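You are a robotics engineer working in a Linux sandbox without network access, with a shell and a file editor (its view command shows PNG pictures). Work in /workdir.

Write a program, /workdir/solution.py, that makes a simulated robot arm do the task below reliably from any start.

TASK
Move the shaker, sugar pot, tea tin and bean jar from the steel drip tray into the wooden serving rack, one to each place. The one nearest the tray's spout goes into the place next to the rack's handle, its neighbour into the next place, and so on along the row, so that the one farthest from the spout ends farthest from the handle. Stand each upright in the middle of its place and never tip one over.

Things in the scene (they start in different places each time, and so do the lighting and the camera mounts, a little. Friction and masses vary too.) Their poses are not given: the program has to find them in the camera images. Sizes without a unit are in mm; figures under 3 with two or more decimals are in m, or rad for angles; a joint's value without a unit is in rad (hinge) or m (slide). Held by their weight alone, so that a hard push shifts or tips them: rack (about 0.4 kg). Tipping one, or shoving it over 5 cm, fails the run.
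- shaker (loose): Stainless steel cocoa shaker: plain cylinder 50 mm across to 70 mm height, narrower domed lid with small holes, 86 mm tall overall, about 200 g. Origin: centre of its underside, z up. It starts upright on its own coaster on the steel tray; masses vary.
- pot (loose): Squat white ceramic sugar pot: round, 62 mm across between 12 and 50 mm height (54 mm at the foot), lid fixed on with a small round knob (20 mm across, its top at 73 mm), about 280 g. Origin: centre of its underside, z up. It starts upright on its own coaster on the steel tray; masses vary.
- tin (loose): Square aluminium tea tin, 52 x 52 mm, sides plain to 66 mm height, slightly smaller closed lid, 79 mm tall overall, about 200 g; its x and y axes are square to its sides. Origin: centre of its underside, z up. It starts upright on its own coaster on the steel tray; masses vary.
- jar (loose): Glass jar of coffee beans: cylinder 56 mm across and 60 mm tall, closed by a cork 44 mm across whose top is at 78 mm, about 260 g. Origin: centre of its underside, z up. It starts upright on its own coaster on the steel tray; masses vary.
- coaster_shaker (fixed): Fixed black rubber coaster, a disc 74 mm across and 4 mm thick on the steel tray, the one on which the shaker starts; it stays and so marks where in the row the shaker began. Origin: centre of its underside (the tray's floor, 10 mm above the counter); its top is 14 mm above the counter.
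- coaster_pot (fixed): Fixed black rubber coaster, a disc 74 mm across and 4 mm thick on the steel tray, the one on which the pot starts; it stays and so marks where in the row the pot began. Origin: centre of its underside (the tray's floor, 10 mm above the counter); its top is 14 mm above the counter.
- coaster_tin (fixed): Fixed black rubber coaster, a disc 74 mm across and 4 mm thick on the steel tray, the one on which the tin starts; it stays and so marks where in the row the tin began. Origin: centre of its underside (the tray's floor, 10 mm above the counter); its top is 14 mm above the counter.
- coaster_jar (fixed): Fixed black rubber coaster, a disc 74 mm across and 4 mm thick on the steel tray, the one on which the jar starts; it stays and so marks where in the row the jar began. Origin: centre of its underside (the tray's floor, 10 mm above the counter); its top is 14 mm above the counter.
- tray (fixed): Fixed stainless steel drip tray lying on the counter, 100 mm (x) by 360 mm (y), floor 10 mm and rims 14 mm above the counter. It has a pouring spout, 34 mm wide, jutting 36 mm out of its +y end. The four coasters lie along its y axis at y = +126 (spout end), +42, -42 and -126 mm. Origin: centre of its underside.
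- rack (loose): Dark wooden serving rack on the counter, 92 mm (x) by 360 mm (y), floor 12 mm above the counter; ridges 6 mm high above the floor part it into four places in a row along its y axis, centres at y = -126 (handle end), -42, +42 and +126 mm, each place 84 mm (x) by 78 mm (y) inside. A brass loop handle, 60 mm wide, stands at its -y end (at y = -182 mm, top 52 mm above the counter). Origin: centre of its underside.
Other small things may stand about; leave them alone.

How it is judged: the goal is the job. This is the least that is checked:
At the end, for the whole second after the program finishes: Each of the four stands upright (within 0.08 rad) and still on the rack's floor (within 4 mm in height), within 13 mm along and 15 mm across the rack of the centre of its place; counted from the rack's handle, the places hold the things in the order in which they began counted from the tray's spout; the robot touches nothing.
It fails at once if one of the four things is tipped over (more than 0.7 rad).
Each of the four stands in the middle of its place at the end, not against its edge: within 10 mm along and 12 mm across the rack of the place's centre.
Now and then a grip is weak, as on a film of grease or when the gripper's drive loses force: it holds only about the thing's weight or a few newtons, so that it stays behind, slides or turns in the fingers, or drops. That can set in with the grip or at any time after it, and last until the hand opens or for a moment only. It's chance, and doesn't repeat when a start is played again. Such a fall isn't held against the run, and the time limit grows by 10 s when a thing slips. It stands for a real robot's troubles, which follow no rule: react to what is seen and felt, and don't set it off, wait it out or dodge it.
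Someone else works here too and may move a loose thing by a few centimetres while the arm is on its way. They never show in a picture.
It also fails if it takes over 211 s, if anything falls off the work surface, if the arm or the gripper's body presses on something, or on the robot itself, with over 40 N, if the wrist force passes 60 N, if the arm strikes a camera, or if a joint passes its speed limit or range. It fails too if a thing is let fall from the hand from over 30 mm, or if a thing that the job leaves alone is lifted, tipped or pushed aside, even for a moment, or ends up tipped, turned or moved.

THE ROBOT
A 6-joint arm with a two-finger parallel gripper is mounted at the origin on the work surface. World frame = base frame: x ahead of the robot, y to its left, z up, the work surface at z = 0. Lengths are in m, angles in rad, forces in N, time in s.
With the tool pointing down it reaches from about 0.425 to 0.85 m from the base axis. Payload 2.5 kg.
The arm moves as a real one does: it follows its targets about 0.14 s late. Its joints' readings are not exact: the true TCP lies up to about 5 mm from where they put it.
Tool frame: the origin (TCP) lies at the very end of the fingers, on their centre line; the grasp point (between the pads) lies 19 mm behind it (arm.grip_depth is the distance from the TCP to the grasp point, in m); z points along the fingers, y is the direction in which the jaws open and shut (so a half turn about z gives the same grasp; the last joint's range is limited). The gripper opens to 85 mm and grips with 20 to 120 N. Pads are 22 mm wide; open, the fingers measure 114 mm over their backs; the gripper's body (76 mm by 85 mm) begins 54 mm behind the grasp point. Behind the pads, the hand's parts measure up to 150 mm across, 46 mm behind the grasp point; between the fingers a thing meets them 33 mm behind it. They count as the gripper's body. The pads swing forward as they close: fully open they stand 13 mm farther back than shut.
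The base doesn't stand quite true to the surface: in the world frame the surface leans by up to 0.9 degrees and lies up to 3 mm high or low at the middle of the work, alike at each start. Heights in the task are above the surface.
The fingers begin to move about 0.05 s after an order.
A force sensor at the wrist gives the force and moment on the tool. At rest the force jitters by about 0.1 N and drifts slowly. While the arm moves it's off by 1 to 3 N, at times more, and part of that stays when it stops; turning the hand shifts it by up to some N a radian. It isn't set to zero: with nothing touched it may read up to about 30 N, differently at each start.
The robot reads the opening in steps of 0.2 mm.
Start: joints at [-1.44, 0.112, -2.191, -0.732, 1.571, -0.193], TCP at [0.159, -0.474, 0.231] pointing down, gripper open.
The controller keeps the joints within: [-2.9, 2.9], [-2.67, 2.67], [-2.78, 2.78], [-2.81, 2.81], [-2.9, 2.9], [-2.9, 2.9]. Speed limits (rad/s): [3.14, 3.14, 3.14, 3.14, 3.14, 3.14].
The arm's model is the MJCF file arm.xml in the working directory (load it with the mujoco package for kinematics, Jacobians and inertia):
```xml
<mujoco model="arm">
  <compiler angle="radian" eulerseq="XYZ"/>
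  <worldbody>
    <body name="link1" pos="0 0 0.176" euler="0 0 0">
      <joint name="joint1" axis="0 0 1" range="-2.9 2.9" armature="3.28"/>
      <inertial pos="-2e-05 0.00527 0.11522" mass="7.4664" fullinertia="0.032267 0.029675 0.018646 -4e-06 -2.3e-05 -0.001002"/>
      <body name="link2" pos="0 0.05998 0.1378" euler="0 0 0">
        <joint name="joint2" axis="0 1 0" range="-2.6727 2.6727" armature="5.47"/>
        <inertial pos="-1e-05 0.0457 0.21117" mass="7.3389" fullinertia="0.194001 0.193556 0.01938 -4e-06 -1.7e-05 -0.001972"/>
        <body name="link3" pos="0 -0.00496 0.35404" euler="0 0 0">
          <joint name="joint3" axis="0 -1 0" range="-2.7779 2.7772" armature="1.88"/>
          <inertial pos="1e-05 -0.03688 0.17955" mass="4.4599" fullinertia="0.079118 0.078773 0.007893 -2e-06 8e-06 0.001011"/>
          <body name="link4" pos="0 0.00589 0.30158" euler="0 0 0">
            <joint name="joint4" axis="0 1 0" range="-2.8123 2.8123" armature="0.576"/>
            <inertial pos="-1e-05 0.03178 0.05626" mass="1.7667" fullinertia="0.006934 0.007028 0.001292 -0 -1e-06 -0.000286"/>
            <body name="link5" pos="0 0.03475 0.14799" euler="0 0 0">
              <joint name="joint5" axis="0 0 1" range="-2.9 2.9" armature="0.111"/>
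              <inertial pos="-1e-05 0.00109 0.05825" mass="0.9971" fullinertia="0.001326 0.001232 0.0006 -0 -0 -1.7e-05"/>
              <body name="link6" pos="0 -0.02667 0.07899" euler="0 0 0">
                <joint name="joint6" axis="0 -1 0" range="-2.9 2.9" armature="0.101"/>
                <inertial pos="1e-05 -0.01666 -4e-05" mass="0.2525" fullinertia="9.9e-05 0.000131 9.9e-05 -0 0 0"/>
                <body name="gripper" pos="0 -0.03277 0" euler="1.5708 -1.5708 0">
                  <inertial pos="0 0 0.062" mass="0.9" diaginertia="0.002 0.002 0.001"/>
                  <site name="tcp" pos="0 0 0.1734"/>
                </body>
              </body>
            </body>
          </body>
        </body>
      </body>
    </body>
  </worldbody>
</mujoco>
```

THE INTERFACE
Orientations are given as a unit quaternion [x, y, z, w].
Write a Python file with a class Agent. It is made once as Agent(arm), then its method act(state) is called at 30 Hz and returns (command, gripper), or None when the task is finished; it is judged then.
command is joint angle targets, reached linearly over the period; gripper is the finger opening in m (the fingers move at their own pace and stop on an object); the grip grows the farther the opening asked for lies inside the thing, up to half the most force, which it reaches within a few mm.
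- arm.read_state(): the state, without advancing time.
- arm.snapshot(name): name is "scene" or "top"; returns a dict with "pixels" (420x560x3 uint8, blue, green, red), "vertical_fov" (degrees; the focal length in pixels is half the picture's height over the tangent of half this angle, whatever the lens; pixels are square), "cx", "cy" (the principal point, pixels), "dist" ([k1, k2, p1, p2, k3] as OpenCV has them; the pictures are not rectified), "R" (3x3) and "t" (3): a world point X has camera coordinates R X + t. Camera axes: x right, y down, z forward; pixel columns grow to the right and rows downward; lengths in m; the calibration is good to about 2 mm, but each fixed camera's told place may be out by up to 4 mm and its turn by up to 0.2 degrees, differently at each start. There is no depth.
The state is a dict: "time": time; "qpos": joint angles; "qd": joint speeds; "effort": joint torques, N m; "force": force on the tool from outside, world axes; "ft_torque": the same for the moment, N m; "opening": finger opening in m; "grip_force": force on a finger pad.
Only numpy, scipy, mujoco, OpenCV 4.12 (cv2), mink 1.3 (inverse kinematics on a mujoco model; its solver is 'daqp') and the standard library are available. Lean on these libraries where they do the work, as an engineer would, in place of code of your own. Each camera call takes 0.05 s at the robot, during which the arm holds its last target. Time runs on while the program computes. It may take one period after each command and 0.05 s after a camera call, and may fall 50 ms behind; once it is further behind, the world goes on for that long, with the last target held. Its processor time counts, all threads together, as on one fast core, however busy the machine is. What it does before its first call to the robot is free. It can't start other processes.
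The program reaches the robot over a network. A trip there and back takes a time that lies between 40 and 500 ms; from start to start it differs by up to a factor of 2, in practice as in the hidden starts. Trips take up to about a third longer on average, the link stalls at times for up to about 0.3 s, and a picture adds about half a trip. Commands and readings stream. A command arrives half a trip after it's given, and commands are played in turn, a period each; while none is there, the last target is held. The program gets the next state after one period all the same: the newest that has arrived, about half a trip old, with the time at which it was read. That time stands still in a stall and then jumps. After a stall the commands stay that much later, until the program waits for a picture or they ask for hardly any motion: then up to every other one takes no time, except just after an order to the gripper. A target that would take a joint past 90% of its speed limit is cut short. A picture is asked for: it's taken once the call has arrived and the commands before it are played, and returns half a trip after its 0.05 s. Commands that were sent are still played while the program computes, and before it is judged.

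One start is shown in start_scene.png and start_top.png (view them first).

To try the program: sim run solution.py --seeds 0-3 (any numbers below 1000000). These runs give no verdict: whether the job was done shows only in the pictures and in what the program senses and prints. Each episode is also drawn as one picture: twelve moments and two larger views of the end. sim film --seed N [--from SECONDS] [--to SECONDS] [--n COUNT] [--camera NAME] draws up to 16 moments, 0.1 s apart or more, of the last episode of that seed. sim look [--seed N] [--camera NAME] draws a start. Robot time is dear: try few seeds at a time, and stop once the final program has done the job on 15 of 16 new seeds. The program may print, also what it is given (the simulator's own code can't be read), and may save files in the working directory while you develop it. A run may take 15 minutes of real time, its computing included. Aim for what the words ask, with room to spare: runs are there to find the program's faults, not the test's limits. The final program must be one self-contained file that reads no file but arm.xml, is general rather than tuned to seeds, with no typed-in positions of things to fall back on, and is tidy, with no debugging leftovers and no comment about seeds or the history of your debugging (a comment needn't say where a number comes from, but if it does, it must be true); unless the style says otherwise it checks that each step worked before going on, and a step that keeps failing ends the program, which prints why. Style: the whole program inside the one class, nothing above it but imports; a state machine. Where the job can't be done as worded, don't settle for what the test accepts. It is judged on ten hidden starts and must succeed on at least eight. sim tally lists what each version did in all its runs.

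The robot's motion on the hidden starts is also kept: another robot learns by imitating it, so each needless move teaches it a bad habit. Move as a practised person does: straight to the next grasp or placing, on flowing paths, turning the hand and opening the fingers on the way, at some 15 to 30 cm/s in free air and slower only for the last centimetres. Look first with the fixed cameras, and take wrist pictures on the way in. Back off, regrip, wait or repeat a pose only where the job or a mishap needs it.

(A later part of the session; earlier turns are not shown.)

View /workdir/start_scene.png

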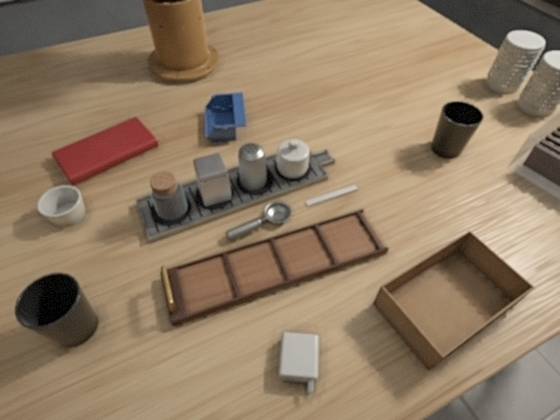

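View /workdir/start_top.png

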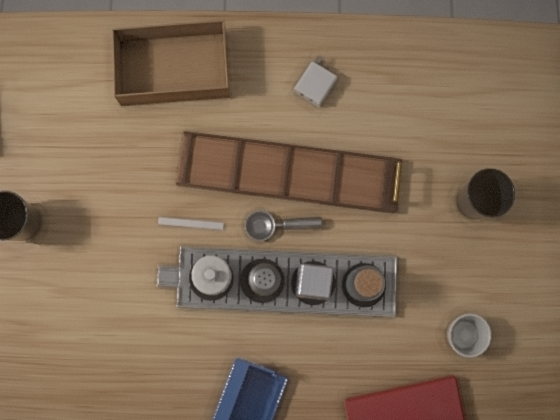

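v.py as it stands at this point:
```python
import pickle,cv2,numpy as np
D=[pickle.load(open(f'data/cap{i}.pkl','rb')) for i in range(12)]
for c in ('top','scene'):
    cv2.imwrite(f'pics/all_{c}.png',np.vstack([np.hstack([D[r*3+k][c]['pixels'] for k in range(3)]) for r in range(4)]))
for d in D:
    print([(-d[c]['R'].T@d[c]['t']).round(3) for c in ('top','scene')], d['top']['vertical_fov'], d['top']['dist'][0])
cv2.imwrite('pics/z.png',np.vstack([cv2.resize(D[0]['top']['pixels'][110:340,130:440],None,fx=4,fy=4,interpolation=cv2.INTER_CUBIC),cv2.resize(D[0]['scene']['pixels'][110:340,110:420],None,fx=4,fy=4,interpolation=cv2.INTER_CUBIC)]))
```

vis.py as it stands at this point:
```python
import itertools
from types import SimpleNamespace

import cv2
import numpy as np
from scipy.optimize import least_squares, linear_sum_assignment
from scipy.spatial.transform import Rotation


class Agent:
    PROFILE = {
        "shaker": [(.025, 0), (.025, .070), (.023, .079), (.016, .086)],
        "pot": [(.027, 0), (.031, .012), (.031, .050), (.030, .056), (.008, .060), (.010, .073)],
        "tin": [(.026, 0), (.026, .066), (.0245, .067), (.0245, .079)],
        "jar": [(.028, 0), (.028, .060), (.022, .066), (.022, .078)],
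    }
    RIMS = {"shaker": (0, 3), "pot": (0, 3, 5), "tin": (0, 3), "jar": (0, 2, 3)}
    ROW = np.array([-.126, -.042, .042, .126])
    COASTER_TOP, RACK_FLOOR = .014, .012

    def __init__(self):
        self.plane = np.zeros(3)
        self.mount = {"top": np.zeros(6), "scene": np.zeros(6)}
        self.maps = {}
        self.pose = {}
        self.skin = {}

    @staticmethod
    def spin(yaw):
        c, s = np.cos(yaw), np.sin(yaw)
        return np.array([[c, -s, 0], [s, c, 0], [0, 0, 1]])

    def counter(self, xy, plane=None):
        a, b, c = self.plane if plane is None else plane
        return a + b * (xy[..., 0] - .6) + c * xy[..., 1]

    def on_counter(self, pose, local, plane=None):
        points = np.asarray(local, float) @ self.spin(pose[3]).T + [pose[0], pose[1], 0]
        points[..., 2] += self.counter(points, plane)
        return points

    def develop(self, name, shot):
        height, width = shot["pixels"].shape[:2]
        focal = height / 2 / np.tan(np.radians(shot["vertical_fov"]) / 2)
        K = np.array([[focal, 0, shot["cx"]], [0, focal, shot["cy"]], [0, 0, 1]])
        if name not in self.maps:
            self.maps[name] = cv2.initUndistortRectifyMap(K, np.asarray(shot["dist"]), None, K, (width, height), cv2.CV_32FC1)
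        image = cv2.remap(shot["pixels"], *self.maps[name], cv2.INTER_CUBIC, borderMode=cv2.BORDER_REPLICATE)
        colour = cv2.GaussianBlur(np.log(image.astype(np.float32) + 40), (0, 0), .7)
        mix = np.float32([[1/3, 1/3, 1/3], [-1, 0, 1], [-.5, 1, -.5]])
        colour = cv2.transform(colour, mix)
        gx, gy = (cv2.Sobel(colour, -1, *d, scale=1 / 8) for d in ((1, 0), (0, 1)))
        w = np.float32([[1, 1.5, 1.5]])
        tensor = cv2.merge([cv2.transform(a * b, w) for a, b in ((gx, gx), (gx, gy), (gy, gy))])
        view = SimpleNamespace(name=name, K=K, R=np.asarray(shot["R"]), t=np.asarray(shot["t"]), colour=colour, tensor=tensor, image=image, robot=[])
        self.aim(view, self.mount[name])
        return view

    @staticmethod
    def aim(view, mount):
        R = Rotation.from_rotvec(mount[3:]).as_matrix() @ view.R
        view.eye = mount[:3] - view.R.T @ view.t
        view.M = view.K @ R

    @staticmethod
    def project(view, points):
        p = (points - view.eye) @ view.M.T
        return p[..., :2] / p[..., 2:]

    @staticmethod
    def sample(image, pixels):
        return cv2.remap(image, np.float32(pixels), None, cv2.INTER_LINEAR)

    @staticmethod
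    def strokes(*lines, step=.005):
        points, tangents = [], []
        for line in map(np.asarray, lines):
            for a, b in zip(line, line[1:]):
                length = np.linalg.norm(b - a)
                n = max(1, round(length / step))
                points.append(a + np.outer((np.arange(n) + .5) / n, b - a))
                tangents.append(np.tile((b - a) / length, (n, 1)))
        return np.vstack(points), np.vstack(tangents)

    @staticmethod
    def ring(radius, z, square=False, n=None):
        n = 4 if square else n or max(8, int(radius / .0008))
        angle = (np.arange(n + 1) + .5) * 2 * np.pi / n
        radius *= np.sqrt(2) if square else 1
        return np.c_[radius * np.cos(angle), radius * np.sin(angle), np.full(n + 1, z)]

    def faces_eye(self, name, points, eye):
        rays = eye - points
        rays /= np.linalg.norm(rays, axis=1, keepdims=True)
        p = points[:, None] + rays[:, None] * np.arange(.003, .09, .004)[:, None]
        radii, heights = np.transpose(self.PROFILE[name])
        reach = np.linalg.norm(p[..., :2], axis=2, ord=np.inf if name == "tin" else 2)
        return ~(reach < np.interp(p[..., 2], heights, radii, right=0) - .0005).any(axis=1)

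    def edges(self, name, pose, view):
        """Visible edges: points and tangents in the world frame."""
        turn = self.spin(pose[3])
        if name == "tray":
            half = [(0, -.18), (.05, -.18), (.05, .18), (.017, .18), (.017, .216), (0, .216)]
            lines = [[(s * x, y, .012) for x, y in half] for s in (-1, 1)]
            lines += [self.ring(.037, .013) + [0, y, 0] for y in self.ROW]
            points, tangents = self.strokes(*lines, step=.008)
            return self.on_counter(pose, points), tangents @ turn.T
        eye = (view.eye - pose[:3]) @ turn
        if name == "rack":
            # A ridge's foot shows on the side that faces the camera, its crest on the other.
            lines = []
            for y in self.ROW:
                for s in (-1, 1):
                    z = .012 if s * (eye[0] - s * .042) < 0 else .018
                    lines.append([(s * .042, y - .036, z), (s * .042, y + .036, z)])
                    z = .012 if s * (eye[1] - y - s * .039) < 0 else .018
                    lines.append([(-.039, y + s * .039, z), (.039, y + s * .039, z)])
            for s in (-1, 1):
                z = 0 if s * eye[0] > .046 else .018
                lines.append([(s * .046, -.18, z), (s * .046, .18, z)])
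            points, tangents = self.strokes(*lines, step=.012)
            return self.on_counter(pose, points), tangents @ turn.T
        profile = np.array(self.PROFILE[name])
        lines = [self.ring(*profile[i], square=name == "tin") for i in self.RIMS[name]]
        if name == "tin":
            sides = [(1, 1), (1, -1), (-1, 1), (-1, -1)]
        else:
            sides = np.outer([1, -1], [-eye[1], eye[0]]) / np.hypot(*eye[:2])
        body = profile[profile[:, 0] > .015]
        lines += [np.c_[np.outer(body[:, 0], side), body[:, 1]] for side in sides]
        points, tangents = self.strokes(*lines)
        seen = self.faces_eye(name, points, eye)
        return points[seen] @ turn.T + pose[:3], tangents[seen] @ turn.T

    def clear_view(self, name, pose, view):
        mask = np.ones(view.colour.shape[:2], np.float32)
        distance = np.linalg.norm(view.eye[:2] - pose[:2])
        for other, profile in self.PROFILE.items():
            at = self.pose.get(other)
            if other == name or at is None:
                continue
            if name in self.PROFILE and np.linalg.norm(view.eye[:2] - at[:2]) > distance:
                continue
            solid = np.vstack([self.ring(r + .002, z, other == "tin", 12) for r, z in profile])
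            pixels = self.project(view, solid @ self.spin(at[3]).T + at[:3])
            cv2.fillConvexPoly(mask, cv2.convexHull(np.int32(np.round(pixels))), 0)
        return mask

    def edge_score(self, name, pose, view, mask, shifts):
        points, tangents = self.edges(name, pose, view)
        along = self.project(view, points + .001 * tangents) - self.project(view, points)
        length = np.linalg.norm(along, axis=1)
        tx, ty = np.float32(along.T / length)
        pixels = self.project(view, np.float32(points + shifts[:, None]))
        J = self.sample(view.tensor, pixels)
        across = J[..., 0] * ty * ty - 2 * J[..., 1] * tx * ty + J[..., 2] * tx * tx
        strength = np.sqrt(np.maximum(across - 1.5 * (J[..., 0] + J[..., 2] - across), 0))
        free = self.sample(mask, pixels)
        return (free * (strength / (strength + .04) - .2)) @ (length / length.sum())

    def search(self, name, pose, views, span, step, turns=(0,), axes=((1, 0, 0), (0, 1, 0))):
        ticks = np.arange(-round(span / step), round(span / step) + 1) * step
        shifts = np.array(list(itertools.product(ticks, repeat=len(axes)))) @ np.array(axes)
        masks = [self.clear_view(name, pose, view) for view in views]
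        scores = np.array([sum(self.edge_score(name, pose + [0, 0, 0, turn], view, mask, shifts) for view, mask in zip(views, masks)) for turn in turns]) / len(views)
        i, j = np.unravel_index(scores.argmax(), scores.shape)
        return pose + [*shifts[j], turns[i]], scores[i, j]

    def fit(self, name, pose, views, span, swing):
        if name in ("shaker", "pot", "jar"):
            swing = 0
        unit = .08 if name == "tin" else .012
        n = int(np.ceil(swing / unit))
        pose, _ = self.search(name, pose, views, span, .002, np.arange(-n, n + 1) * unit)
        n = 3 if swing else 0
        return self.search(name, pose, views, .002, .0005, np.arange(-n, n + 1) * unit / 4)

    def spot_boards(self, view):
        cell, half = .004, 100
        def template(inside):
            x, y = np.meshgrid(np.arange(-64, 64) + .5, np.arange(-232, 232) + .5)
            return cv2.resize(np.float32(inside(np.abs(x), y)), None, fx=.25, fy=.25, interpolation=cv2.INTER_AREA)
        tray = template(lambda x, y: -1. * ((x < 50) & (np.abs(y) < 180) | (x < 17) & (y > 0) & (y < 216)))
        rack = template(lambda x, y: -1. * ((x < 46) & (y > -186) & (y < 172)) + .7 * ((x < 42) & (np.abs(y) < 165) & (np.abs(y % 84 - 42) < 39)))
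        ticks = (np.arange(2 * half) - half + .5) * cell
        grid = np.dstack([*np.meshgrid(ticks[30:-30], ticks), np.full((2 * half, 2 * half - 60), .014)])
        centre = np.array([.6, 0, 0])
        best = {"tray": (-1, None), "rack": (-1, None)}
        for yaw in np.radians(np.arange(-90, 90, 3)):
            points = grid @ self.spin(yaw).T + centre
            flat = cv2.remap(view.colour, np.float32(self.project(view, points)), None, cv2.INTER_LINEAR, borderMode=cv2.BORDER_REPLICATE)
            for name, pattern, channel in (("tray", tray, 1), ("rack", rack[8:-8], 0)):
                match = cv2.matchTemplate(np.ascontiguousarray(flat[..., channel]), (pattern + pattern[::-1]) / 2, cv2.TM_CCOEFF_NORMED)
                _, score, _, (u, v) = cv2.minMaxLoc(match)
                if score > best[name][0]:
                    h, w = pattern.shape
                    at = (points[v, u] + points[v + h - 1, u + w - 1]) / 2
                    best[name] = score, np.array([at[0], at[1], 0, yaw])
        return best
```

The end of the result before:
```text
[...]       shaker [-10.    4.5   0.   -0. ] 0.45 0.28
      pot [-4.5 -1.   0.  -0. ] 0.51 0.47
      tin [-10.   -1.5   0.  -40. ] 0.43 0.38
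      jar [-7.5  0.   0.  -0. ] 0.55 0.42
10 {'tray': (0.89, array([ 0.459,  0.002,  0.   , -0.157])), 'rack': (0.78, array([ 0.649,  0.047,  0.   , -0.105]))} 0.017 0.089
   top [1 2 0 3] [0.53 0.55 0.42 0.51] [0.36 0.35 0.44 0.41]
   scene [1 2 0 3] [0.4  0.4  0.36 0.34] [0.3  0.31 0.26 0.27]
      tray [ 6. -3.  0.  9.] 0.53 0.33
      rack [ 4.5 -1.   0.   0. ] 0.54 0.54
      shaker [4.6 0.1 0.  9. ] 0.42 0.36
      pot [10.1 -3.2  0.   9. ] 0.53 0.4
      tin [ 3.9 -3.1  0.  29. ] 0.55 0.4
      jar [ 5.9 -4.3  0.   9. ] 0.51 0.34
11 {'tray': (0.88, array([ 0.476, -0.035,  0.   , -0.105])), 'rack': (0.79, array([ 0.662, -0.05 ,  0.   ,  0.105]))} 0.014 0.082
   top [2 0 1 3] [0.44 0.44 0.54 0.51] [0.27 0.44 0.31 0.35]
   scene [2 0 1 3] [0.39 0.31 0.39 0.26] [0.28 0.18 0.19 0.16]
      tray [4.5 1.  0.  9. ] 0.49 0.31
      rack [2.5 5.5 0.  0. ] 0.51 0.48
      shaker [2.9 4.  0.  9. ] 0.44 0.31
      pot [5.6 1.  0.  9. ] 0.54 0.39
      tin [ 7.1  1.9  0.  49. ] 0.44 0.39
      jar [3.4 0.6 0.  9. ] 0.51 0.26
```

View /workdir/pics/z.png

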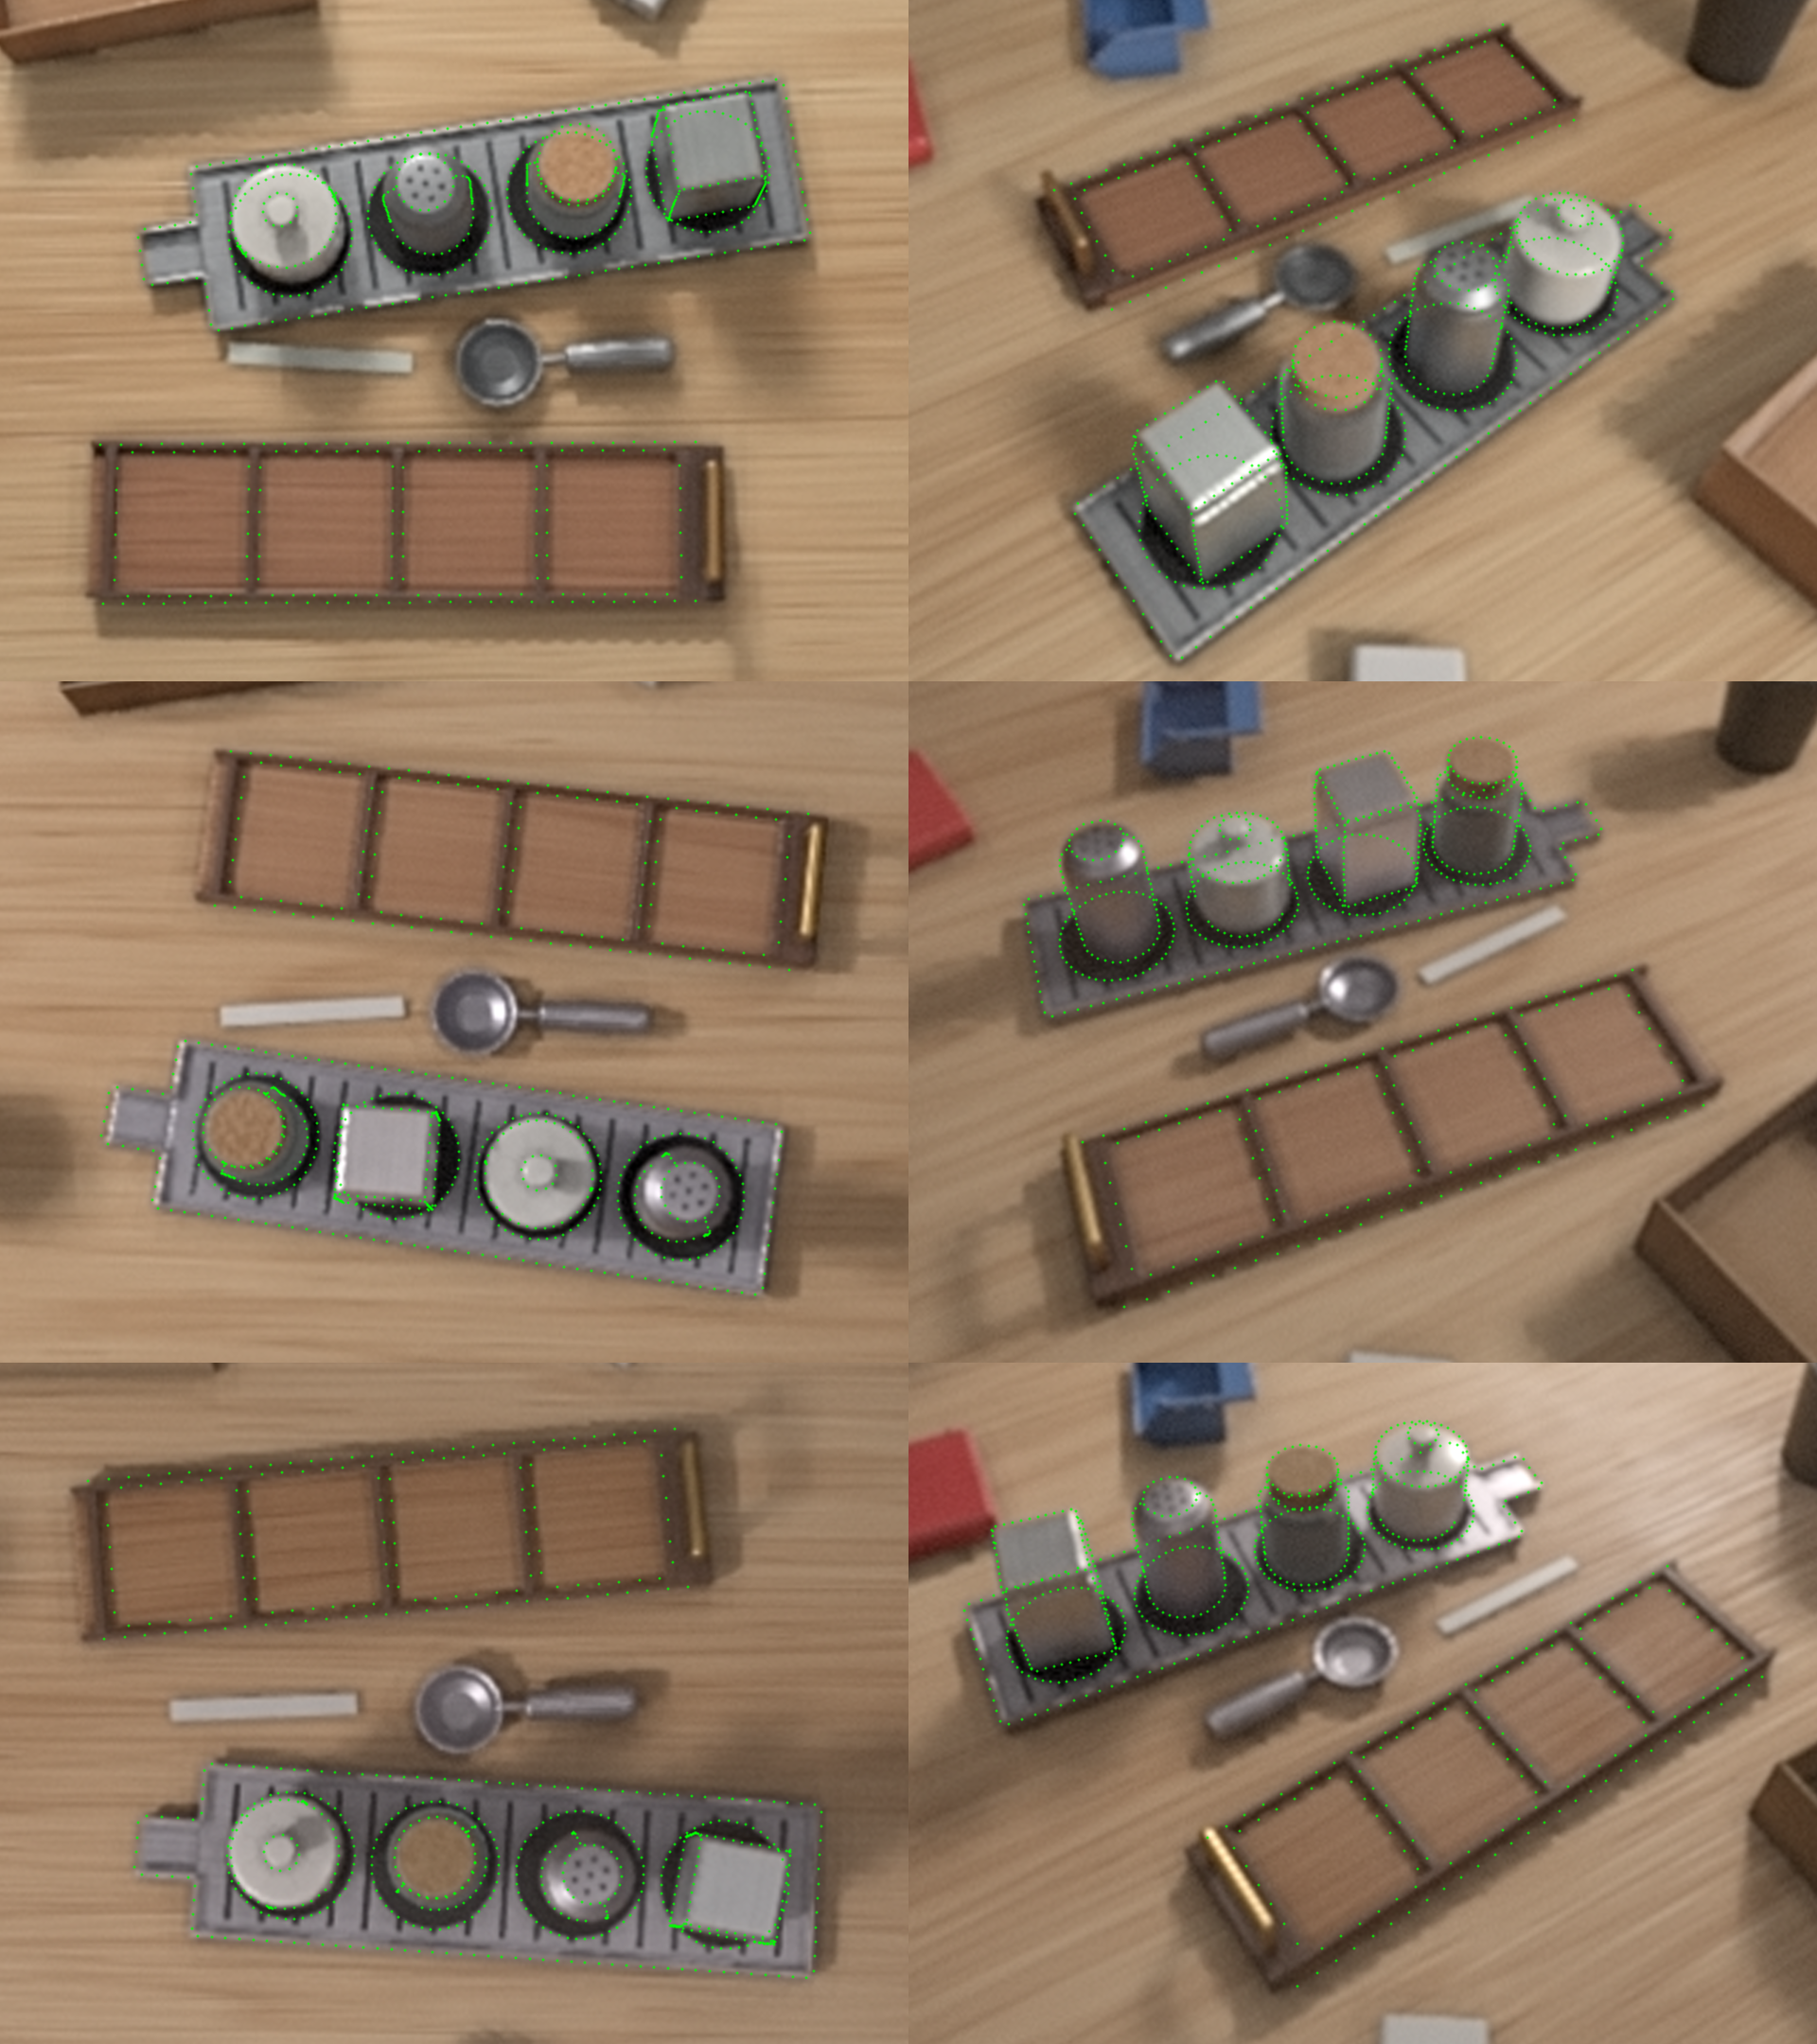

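```bash
cd /workdir; cat > t2.py <<'E'
import pickle,cv2,numpy as np,time,glob
from vis import Agent
from scipy.optimize import linear_sum_assignment, minimize
cv2.setNumThreads(1)
data={n:[] for n in Agent.PROFILE}; racks=[]
for i in range(12):
    d=pickle.load(open(f'data/cap{i}.pkl','rb')); a=Agent()
    V=[a.develop(k,d[k]) for k in ('top','scene')]
    b=a.spot_boards(V[0])
    for v in V:
        tray=a.fit('tray',b['tray'][1],[v],.012,.036)[0]; S=np.zeros((4,4));P={}
        racks.append((v,a.fit('rack',b['rack'][1],[v],.012,.036)[0]))
        for k,y in enumerate(a.ROW):
            for j,n in enumerate(a.PROFILE):
                P[k,j],S[k,j]=a.fit(n,np.r_[a.on_counter(tray,[0,y,.014]),tray[3]],[v],.008,.4)
        for k,j in zip(*linear_sum_assignment(-S)):
            n=list(a.PROFILE)[j]; data[n].append((v,P[k,j]))
            if v.name=='scene': print(i,n,((P[k,j][:3]-a.on_counter(tray,[0,a.ROW[k],.014]))*1e3).round(1),round(P[k,j][3]-tray[3],2),end=' ')
    print()
# mean side view of each thing: plane through axis perpendicular to the view
ims=[]
for n,L in data.items():
  row=[]
  for cam in ('scene',):
    for sel in (lambda p:p[0]<.56,lambda p:p[0]>.56):
        acc=[]
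        for v,p in L:
            if v.name!=cam or not sel(p): continue
            e=v.eye-p[:3]; s=np.array([-e[1],e[0],0])/np.hypot(*e[:2])
            u,z=np.meshgrid(np.arange(-45,45,.25)/1e3,np.arange(130,-50,-.5)/1e3)
            pts=p[:3]+u[...,None]*s+z[...,None]*[0,0,1]
            im=a.sample(v.image,a.project(v,pts))
            E=a.project(v,a.edges(n,p,v)[0]); G=a.project(v,pts).reshape(-1,2)
            from scipy.spatial import cKDTree
            for idx in cKDTree(G).query(E)[1]: cv2.circle(im,(int(idx%360),int(idx//360)),1,(0,255,0),-1)
            acc.append(im)
        row+=acc[:2]
  ims.append(np.hstack(row))
cv2.imwrite('pics/z.png',np.vstack(ims))
ims=[]
for cam in ('top','scene'):
  for sel in (lambda p:p[0]<.56,lambda p:p[0]>.56):
    acc=[]
    for v,p in racks:
        if v.name!=cam or not sel(p): continue
        y,x=np.meshgrid(np.arange(-200,200,.25)/1e3,np.arange(-65,65,.25)/1e3)
        acc.append(a.sample(v.image,a.project(v,a.on_counter(p,np.dstack([x,y,x*0+.018])))))
    im=np.uint8(np.mean(acc,0))
    for X in (-46,-42,42,46): im[(X+65)*4,::6]=(0,255,0)
    for Y in (-180,-165,-87,-81,-3,3,81,87,165,180): im[::6,(Y+200)*4]=(0,255,0)
    ims.append(im)
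cv2.imwrite('pics/z2.png',np.vstack(ims))
pickle.dump((data,racks),open('data/fits.pkl','wb'))
E
python t2.py
```

View /workdir/pics/z.png

View /workdir/pics/z2.png

```text
0 tin [0.5 3.5 0. ] 0.0 0 jar [ 1.5 -3.5  0. ] 0.0 0 shaker [ 0.5 -3.5  0. ] 0.0 0 pot [ 3.5 -5.5  0. ] 0.0 
1 jar [ 4. -2.  0.] 0.0 1 pot [ 3.  -1.5  0. ] 0.0 1 tin [ 0. -1.  0.] 0.1 1 shaker [1.5 5.  0. ] 0.0 
2 tin [-2.5  2.   0. ] 0.06 2 pot [ 1. -2.  0.] 0.0 2 jar [ 2.5 -2.5  0. ] 0.0 2 shaker [-0.5  2.5  0. ] 0.0 
3 tin [ 1.5 -1.5  0. ] -0.04 3 shaker [-6.   2.5  0. ] 0.0 3 pot [ 4.5 -2.5  0. ] 0.0 3 jar [-0.5  1.5  0. ] 0.0 
4 shaker [-5.  4.  0.] 0.0 4 pot [ 3.5 -3.5  0. ] 0.0 4 jar [-3.5  1.5  0. ] 0.0 4 tin [-1.5 -1.5  0. ] -0.1 
5 shaker [-0.5  3.   0. ] 0.0 5 pot [2.5 0.5 0. ] 0.0 5 tin [-1.   3.5  0. ] 0.06 5 jar [-1.  -2.5  0. ] 0.0 
6 tin [ 0. -2.  0.] -0.22 6 shaker [-0.5  2.5  0. ] 0.0 6 jar [ 2.5 -4.5  0. ] 0.0 6 pot [-1. -4.  0.] 0.0 
7 tin [-2.  2.  0.] -0.12 7 shaker [-2.5 -2.   0. ] 0.0 7 jar [ 3.5 -4.   0. ] 0.0 7 pot [ 1.5 -3.5  0. ] 0.0 
8 tin [-4.5  1.5  0. ] -0.14 8 shaker [0. 4. 0.] 0.0 8 pot [1.5 0.5 0. ] 0.0 8 jar [ 3.  -0.5  0. ] 0.0 
9 pot [-1.   1.5  0. ] 0.0 9 jar [-3. -2.  0.] 0.0 9 tin [-2.5 -4.   0. ] 0.16 9 shaker [-0.5  5.   0. ] 0.0 
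10 pot [1.5 0.  0. ] 0.0 10 tin [-4.5 -2.   0. ] -0.1 10 shaker [-3.5  3.5  0. ] 0.0 10 jar [ 3. -4.  0.] 0.0 
11 tin [-1.  -0.5  0. ] -0.06 11 shaker [-4.   2.5  0. ] 0.0 11 pot [-1. -1.  0.] 0.0 11 jar [-1.  1.  0.] 0.0
```

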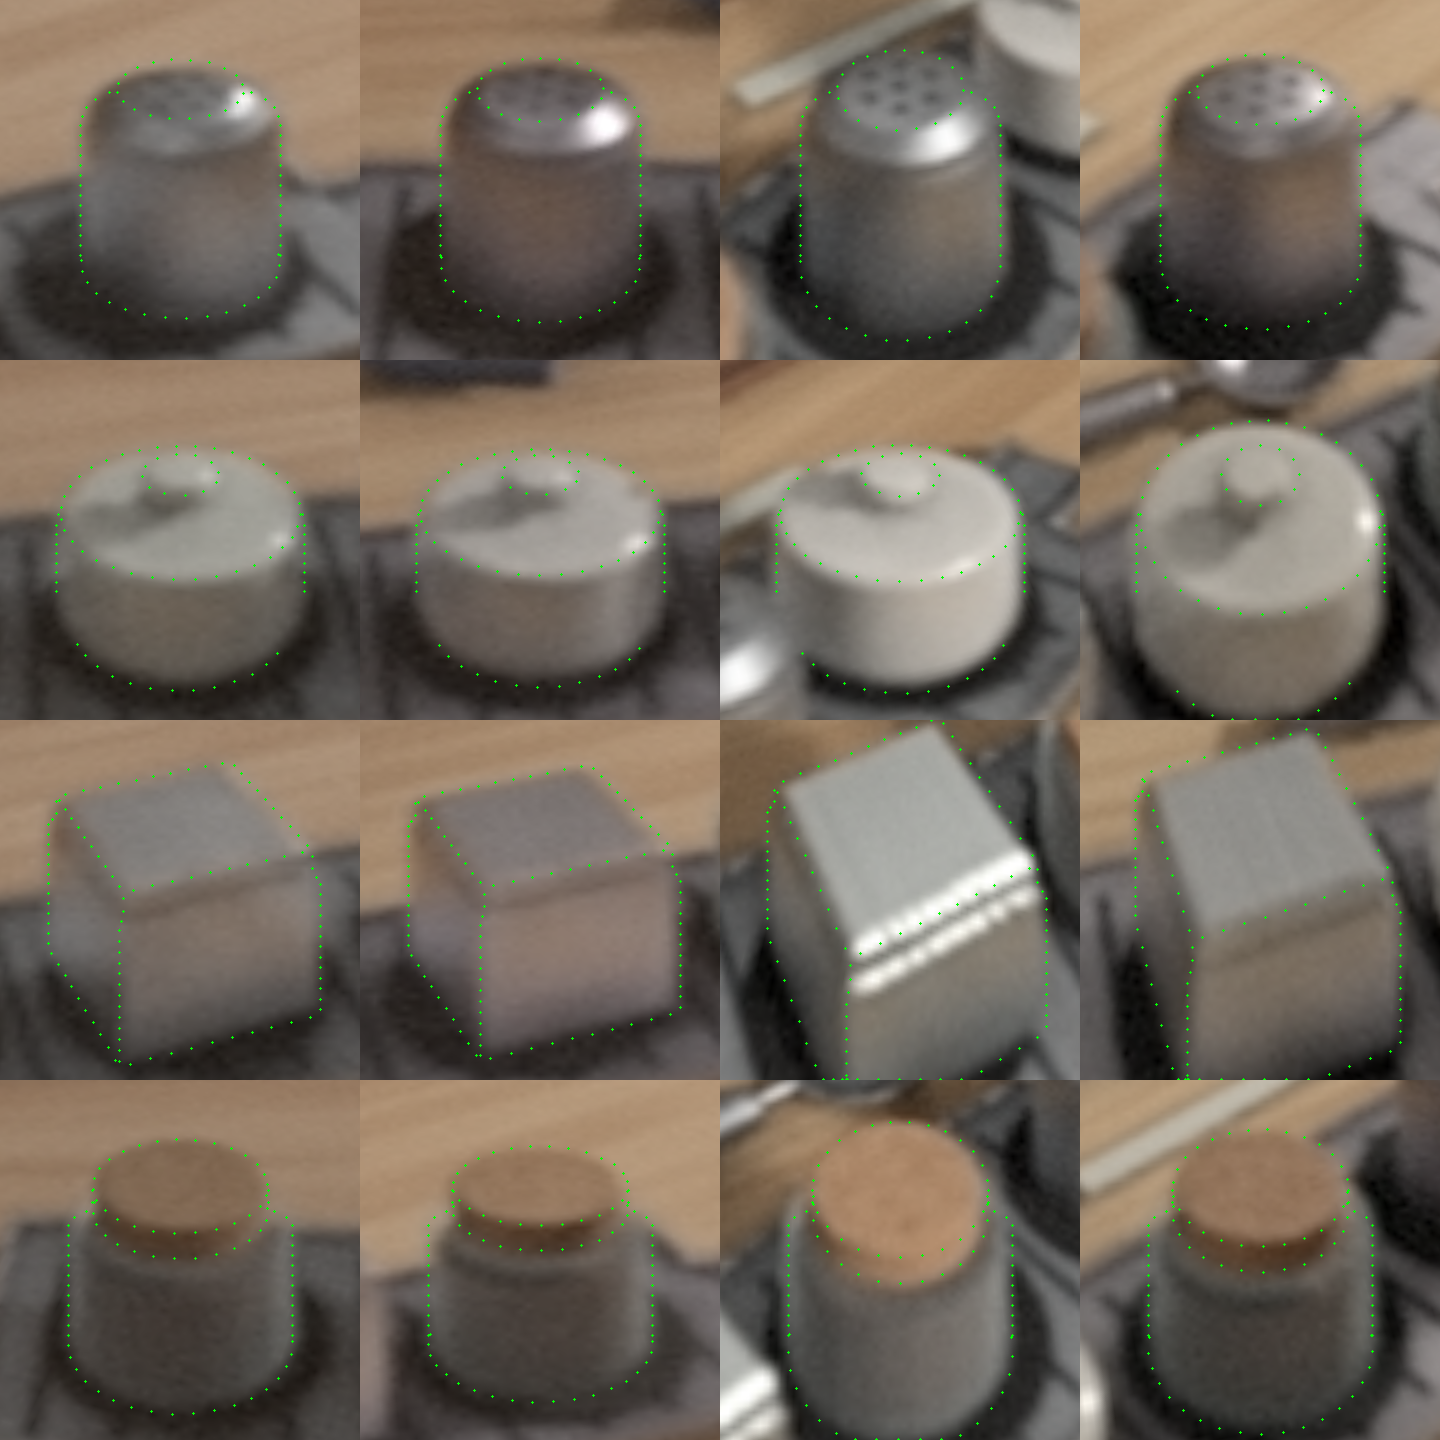

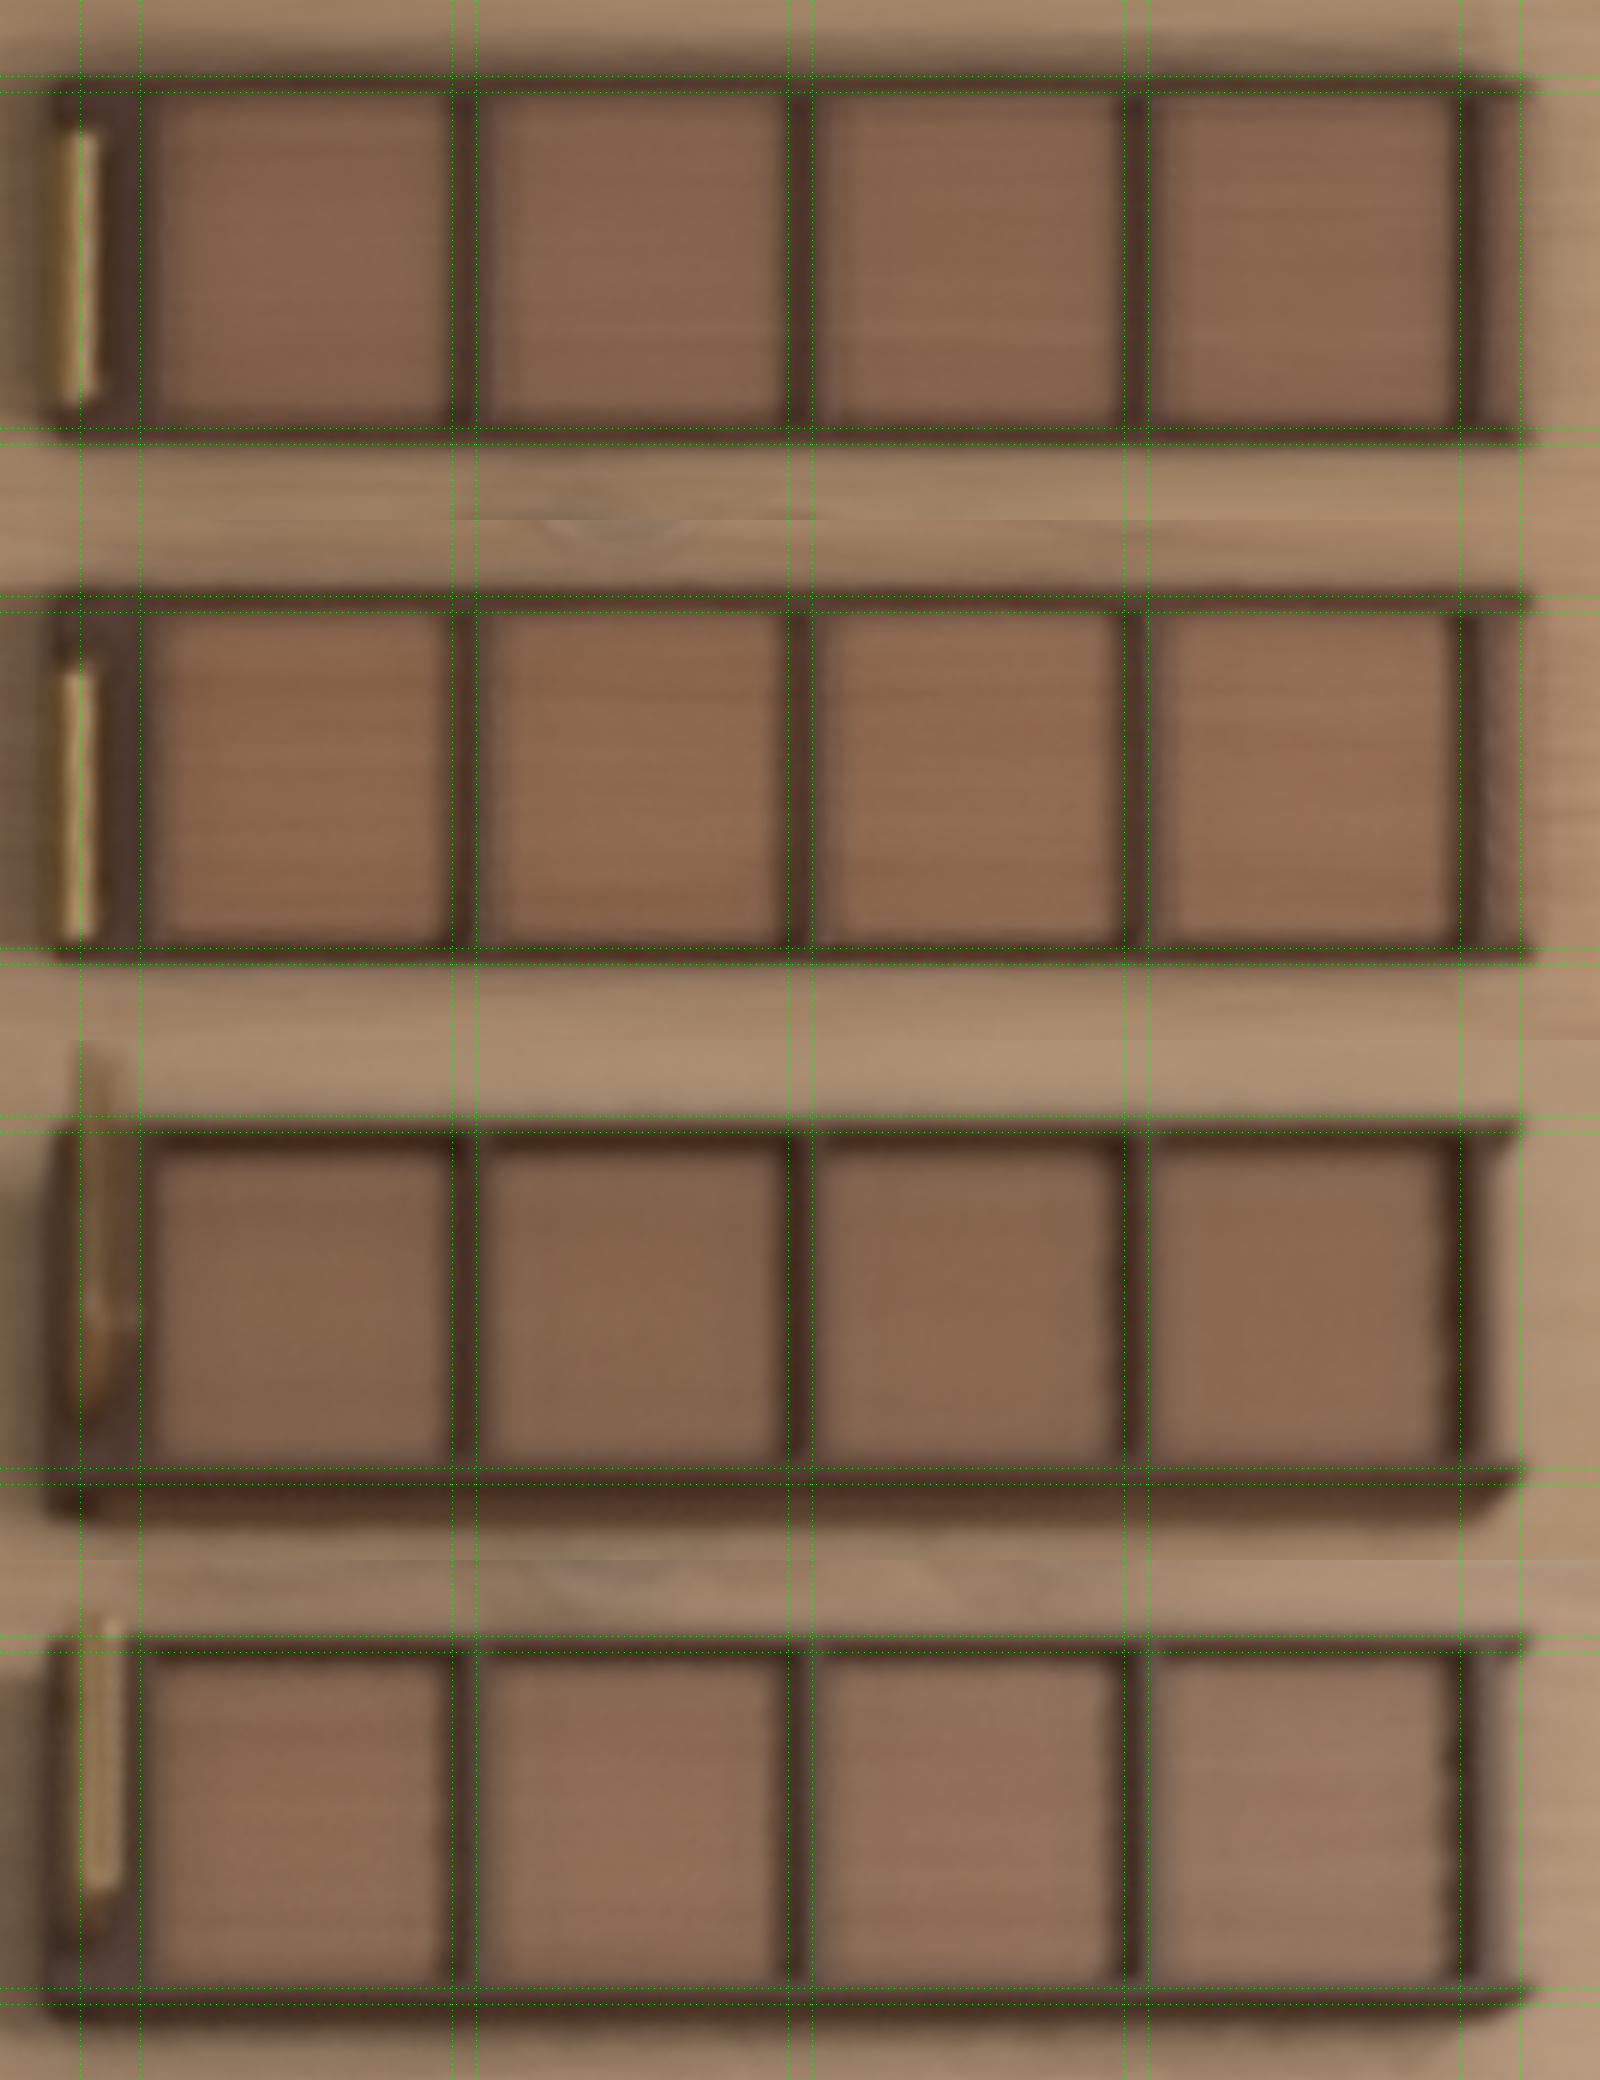

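```bash
cd /workdir; python - <<'E'
s=open('vis.py').read()
s=s.replace('(.023, .079), (.016, .086)','(.022, .079), (.015, .085)').replace('(.030, .056)','(.029, .055)').replace('(.0245, .067), (.0245, .079)','(.024, .067), (.024, .079)')
s=s.replace('np.log(image.astype(np.float32) + 40)','self.tone(image.astype(np.float32))').replace('    @staticmethod\n    def spin','    OUTER=True\n    def tone(self,x): return np.log(x+40)\n    @staticmethod\n    def spin')
s=s.replace('''                lines.append([(s * .046, -.18, z)''','''                if self.OUTER or z: lines.append([(s * .046, -.18, z)''')
s+='''
    def calibrate(self, views, fits):
        marks = {"tray": np.array([(0, y, .013) for y in self.ROW]), "rack": np.array([(0, y, .015) for y in self.ROW])}
        seen = {(v.name, b): self.project(v, self.on_counter(fits[v.name, b], marks[b])) for v in views for b in marks}
        sigma = np.r_[2 * ([.002] * 3 + [.0015] * 3), .002, .008, .008]
        start = np.array([fits["top", b] for b in marks])
        def unpack(x):
            poses = start.copy()
            poses[:, [0, 1, 3]] += x[15:].reshape(2, 3)
            return x[:12].reshape(2, 6), x[12:15], poses
        def residuals(x):
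            mounts, plane, poses = unpack(x)
            out = [x[:15] / sigma]
            for view, mount in zip(views, mounts):
                self.aim(view, mount)
                for board, pose in zip(marks, poses):
                    out.append((self.project(view, self.on_counter(pose, marks[board], plane)) - seen[view.name, board]).ravel() / .5)
            return np.concatenate(out)
        x = least_squares(residuals, np.zeros(21), x_scale=.002, method="lm", xtol=1e-3).x
        mounts, self.plane, poses = unpack(x)
        for view, mount in zip(views, mounts):
            self.mount[view.name] = mount
            self.aim(view, mount)
        self.pose.update(zip(marks, poses))
'''
open('vis.py','w').write(s)
E
cat > t3.py <<'E'
import pickle,cv2,numpy as np,time,glob
from vis import Agent
np.set_printoptions(suppress=True,linewidth=150)
cv2.setNumThreads(1)
D=[pickle.load(open(f'data/cap{i}.pkl','rb')) for i in range(12)]
for lab,tone in (('log40',lambda s,x:np.log(x+40)),('log150',lambda s,x:1.8*np.log(x+150)),('lin',lambda s,x:x/150)):
 for outer in (True,False):
  Agent.tone=tone;Agent.OUTER=outer; R=[]
  for d in D:
    a=Agent();V=[a.develop(k,d[k]) for k in ('top','scene')]
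    b=a.spot_boards(V[0]); F={(v.name,n):a.fit(n,b[n][1],[v],.012,.036)[0] for v in V for n in b}
    dd=(F['scene','rack']-F['top','rack']-F['scene','tray']+F['top','tray'])[:2]
    t=time.process_time();a.calibrate(V,F);t=time.process_time()-t
    R.append([F['top','rack'][0]<.56,*dd*1e3,a.plane[0]*1e3,*np.degrees(a.plane[1:])])
  R=np.array(R);print(lab,outer,t)
  for k in (0,1): print('   ',R[R[:,0]==k].mean(0).round(2),R[R[:,0]==k].std(0).round(2))
E
python t3.py
```

```text
log40 True 0.007216613000000205
    [ 0.   -0.8   1.8  -0.08  0.25  0.07] [0.   1.5  1.81 0.16 0.34 0.04]
    [ 1.    5.86 -0.93 -0.06  0.99  0.15] [0.   1.12 2.72 0.21 0.23 0.12]
log40 False 0.0077833829999995885
    [ 0.   -0.6   1.4  -0.13  0.18  0.08] [0.   1.16 1.93 0.25 0.28 0.1 ]
    [ 1.    5.93 -0.14 -0.08  0.93  0.16] [0.   1.7  1.9  0.22 0.21 0.16]
log150 True 0.007074552999998929
    [ 0.   -1.1   1.7  -0.12  0.29  0.1 ] [0.   1.56 2.06 0.17 0.34 0.06]
    [ 1.    6.07 -0.29 -0.06  0.97  0.16] [0.   1.21 1.58 0.22 0.19 0.13]
log150 False 0.006915772000001041
    [ 0.   -1.    1.7  -0.1   0.28  0.08] [0.   1.1  2.06 0.16 0.28 0.07]
    [ 1.    5.93 -0.21 -0.04  0.94  0.13] [0.   1.7  1.31 0.2  0.24 0.17]
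lin True 0.007871512999999553
    [ 0.   -0.8   2.3  -0.05  0.29  0.06] [0.   1.5  1.57 0.27 0.24 0.07]
    [ 1.    4.64 -0.43 -0.05  0.77  0.13] [0.   1.53 1.55 0.23 0.25 0.1 ]
lin False 0.007618102999998655
    [ 0.   -0.6   2.1  -0.03  0.26  0.02] [0.   1.16 1.53 0.23 0.21 0.05]
    [ 1.    5.29 -0.29 -0.08  0.86  0.14] [0.   2.58 1.53 0.24 0.34 0.11]
```

```bash
cd /workdir; cat > mkexp.py <<'E'
s=open('vis.py').read().replace('class Agent:','import mink, mujoco, pickle, glob\nclass Vis:')
s+='''
class Agent(Vis):
    def __init__(s,arm):
        super().__init__(); s.arm=arm
        s.m=mujoco.MjModel.from_xml_path('arm.xml'); s.c=mink.Configuration(s.m); s.task=mink.FrameTask('tcp','site',1.,.3)
        s.g=s.run(); s.log=[]; s.pics=[]; s.grip=.085
    def act(s,st):
        s.st=st
        r=next(s.g,None)
        if r is None:
            n=len(glob.glob('data/exp*.pkl')); pickle.dump((s.log,s.pics,s.pose,s.plane,s.mount),open(f'data/exp{n}.pkl','wb')); return None
        s.log.append((st,r,s.p.copy(),s.grip,s.tag)); return r,s.grip
    def ik(s,p):
        s.p=np.array(p); R=s.spin(p[3])@np.array([[0,-1,0],[-1,0,0],[0,0,-1.]])
        s.task.set_target(mink.SE3.from_rotation_and_translation(mink.SO3.from_matrix(R),np.array(p[:3])))
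        for _ in range(3): s.c.integrate_inplace(mink.solve_ik(s.c,[s.task],1.,'daqp',1e-6),1.)
        return s.c.q.copy()
    def mv(s,p,T):
        a=s.p.copy(); n=int(T*30)
        for i in range(1,n+1):
            u=i/n; yield s.ik(a+(np.array(p)-a)*(u**3*(10-15*u+6*u*u)))
    def hold(s,T):
        for i in range(int(T*30)): yield s.c.q.copy()
    def pic(s,tag):
        d={k:s.arm.snapshot(k) for k in ('scene','top')}; s.pics.append((tag,d,s.arm.read_state()))
    def run(s):
        V=[s.develop(k,s.arm.snapshot(k)) for k in ('top','scene')]
        b=s.spot_boards(V[0]); s.calibrate(V,{(v.name,n):s.fit(n,b[n][1],[v],.012,.036)[0] for v in V for n in b})
        tray=s.pose['tray']; S=np.zeros((4,4));P={}
        for k,y in enumerate(s.ROW):
            for j,n in enumerate(s.PROFILE):
                P[k,j],S[k,j]=s.fit(n,np.r_[s.on_counter(tray,[0,y,.014]),tray[3]],V,.008,.4)
        order=[]
        for k,j in zip(*linear_sum_assignment(-S)): n=list(s.PROFILE)[j]; s.pose[n]=P[k,j]; order.append(n)
        print(order,s.plane)
        s.c.update(s.st['qpos']); s.p=np.r_[s.c.data.site_xpos[0],.322]
        for k in (0,3,1,2):
            n=order[k]; p=s.pose[n]; h=s.PROFILE[n][-1][1]-.024-.0187
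            s.tag='go'; yield from s.mv([p[0],p[1],.125,p[3]],2.2); yield from s.hold(.3); s.pic('hover '+n)
            s.tag='down'; yield from s.mv(p+[0,0,h,0],1.); 
            s.tag='grip'; s.grip=2*s.PROFILE[n][1][0]-.01; yield from s.hold(1.2); s.pic('grip '+n)
            s.tag='lift'; yield from s.mv(p+[0,0,h+.11,0],1.)
            t=np.r_[s.on_counter(s.pose['rack'],[0,-s.ROW[k],.012]),s.pose['rack'][3]]
            s.tag='carry'; yield from s.mv(t+[0,0,h+.11,0],1.8);yield from s.mv(t+[0,0,h+.025,0],1.); yield from s.hold(.3); s.pic('aim '+n)
            s.tag='lower'; yield from s.mv(t+[0,0,h+.008,0],.6); yield from s.hold(.6)
            f0=s.st['force'][2]; s.tag='touch'
            while s.st['force'][2]-f0<12 and s.p[2]>t[2]+h-.02: yield s.ik(s.p-[0,0,.005/30,0])
            yield from s.hold(.6)
            s.tag='open'; s.grip=.085; yield from s.hold(.7)
            s.tag='up'; yield from s.mv([*s.p[:2],.125,s.p[3]],.9)
        yield from s.hold(.3); s.pic('end')
'''
open('exp.py','w').write(s)
E
python mkexp.py; sim run exp.py --seeds 0-1
```

```text
seed 0: ran (74.43 s, 0.52 s of it while the program computed)
  peaks (forces smoothed over 0.04 s; joint_speed as a share of its limit): {'wrist_N': 19.87, 'joint_speed': 0.39}
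  printed:
    ['jar', 'pot', 'tin', 'shaker'] [ 0.00015395 -0.00418838  0.00047922]
seed 1: ran (74.61 s, 0.47 s of it while the program computed)
  peaks (forces smoothed over 0.04 s; joint_speed as a share of its limit): {'wrist_N': 27.89, 'joint_speed': 0.38}
  printed:
    ['tin', 'jar', 'shaker', 'pot'] [-0.00034741  0.01875655  0.00185254]
seed 0 drawn, picture: /workdir/pics/film_14_0.png
seed 1 drawn, picture: /workdir/pics/film_14_1.png
2 run
```

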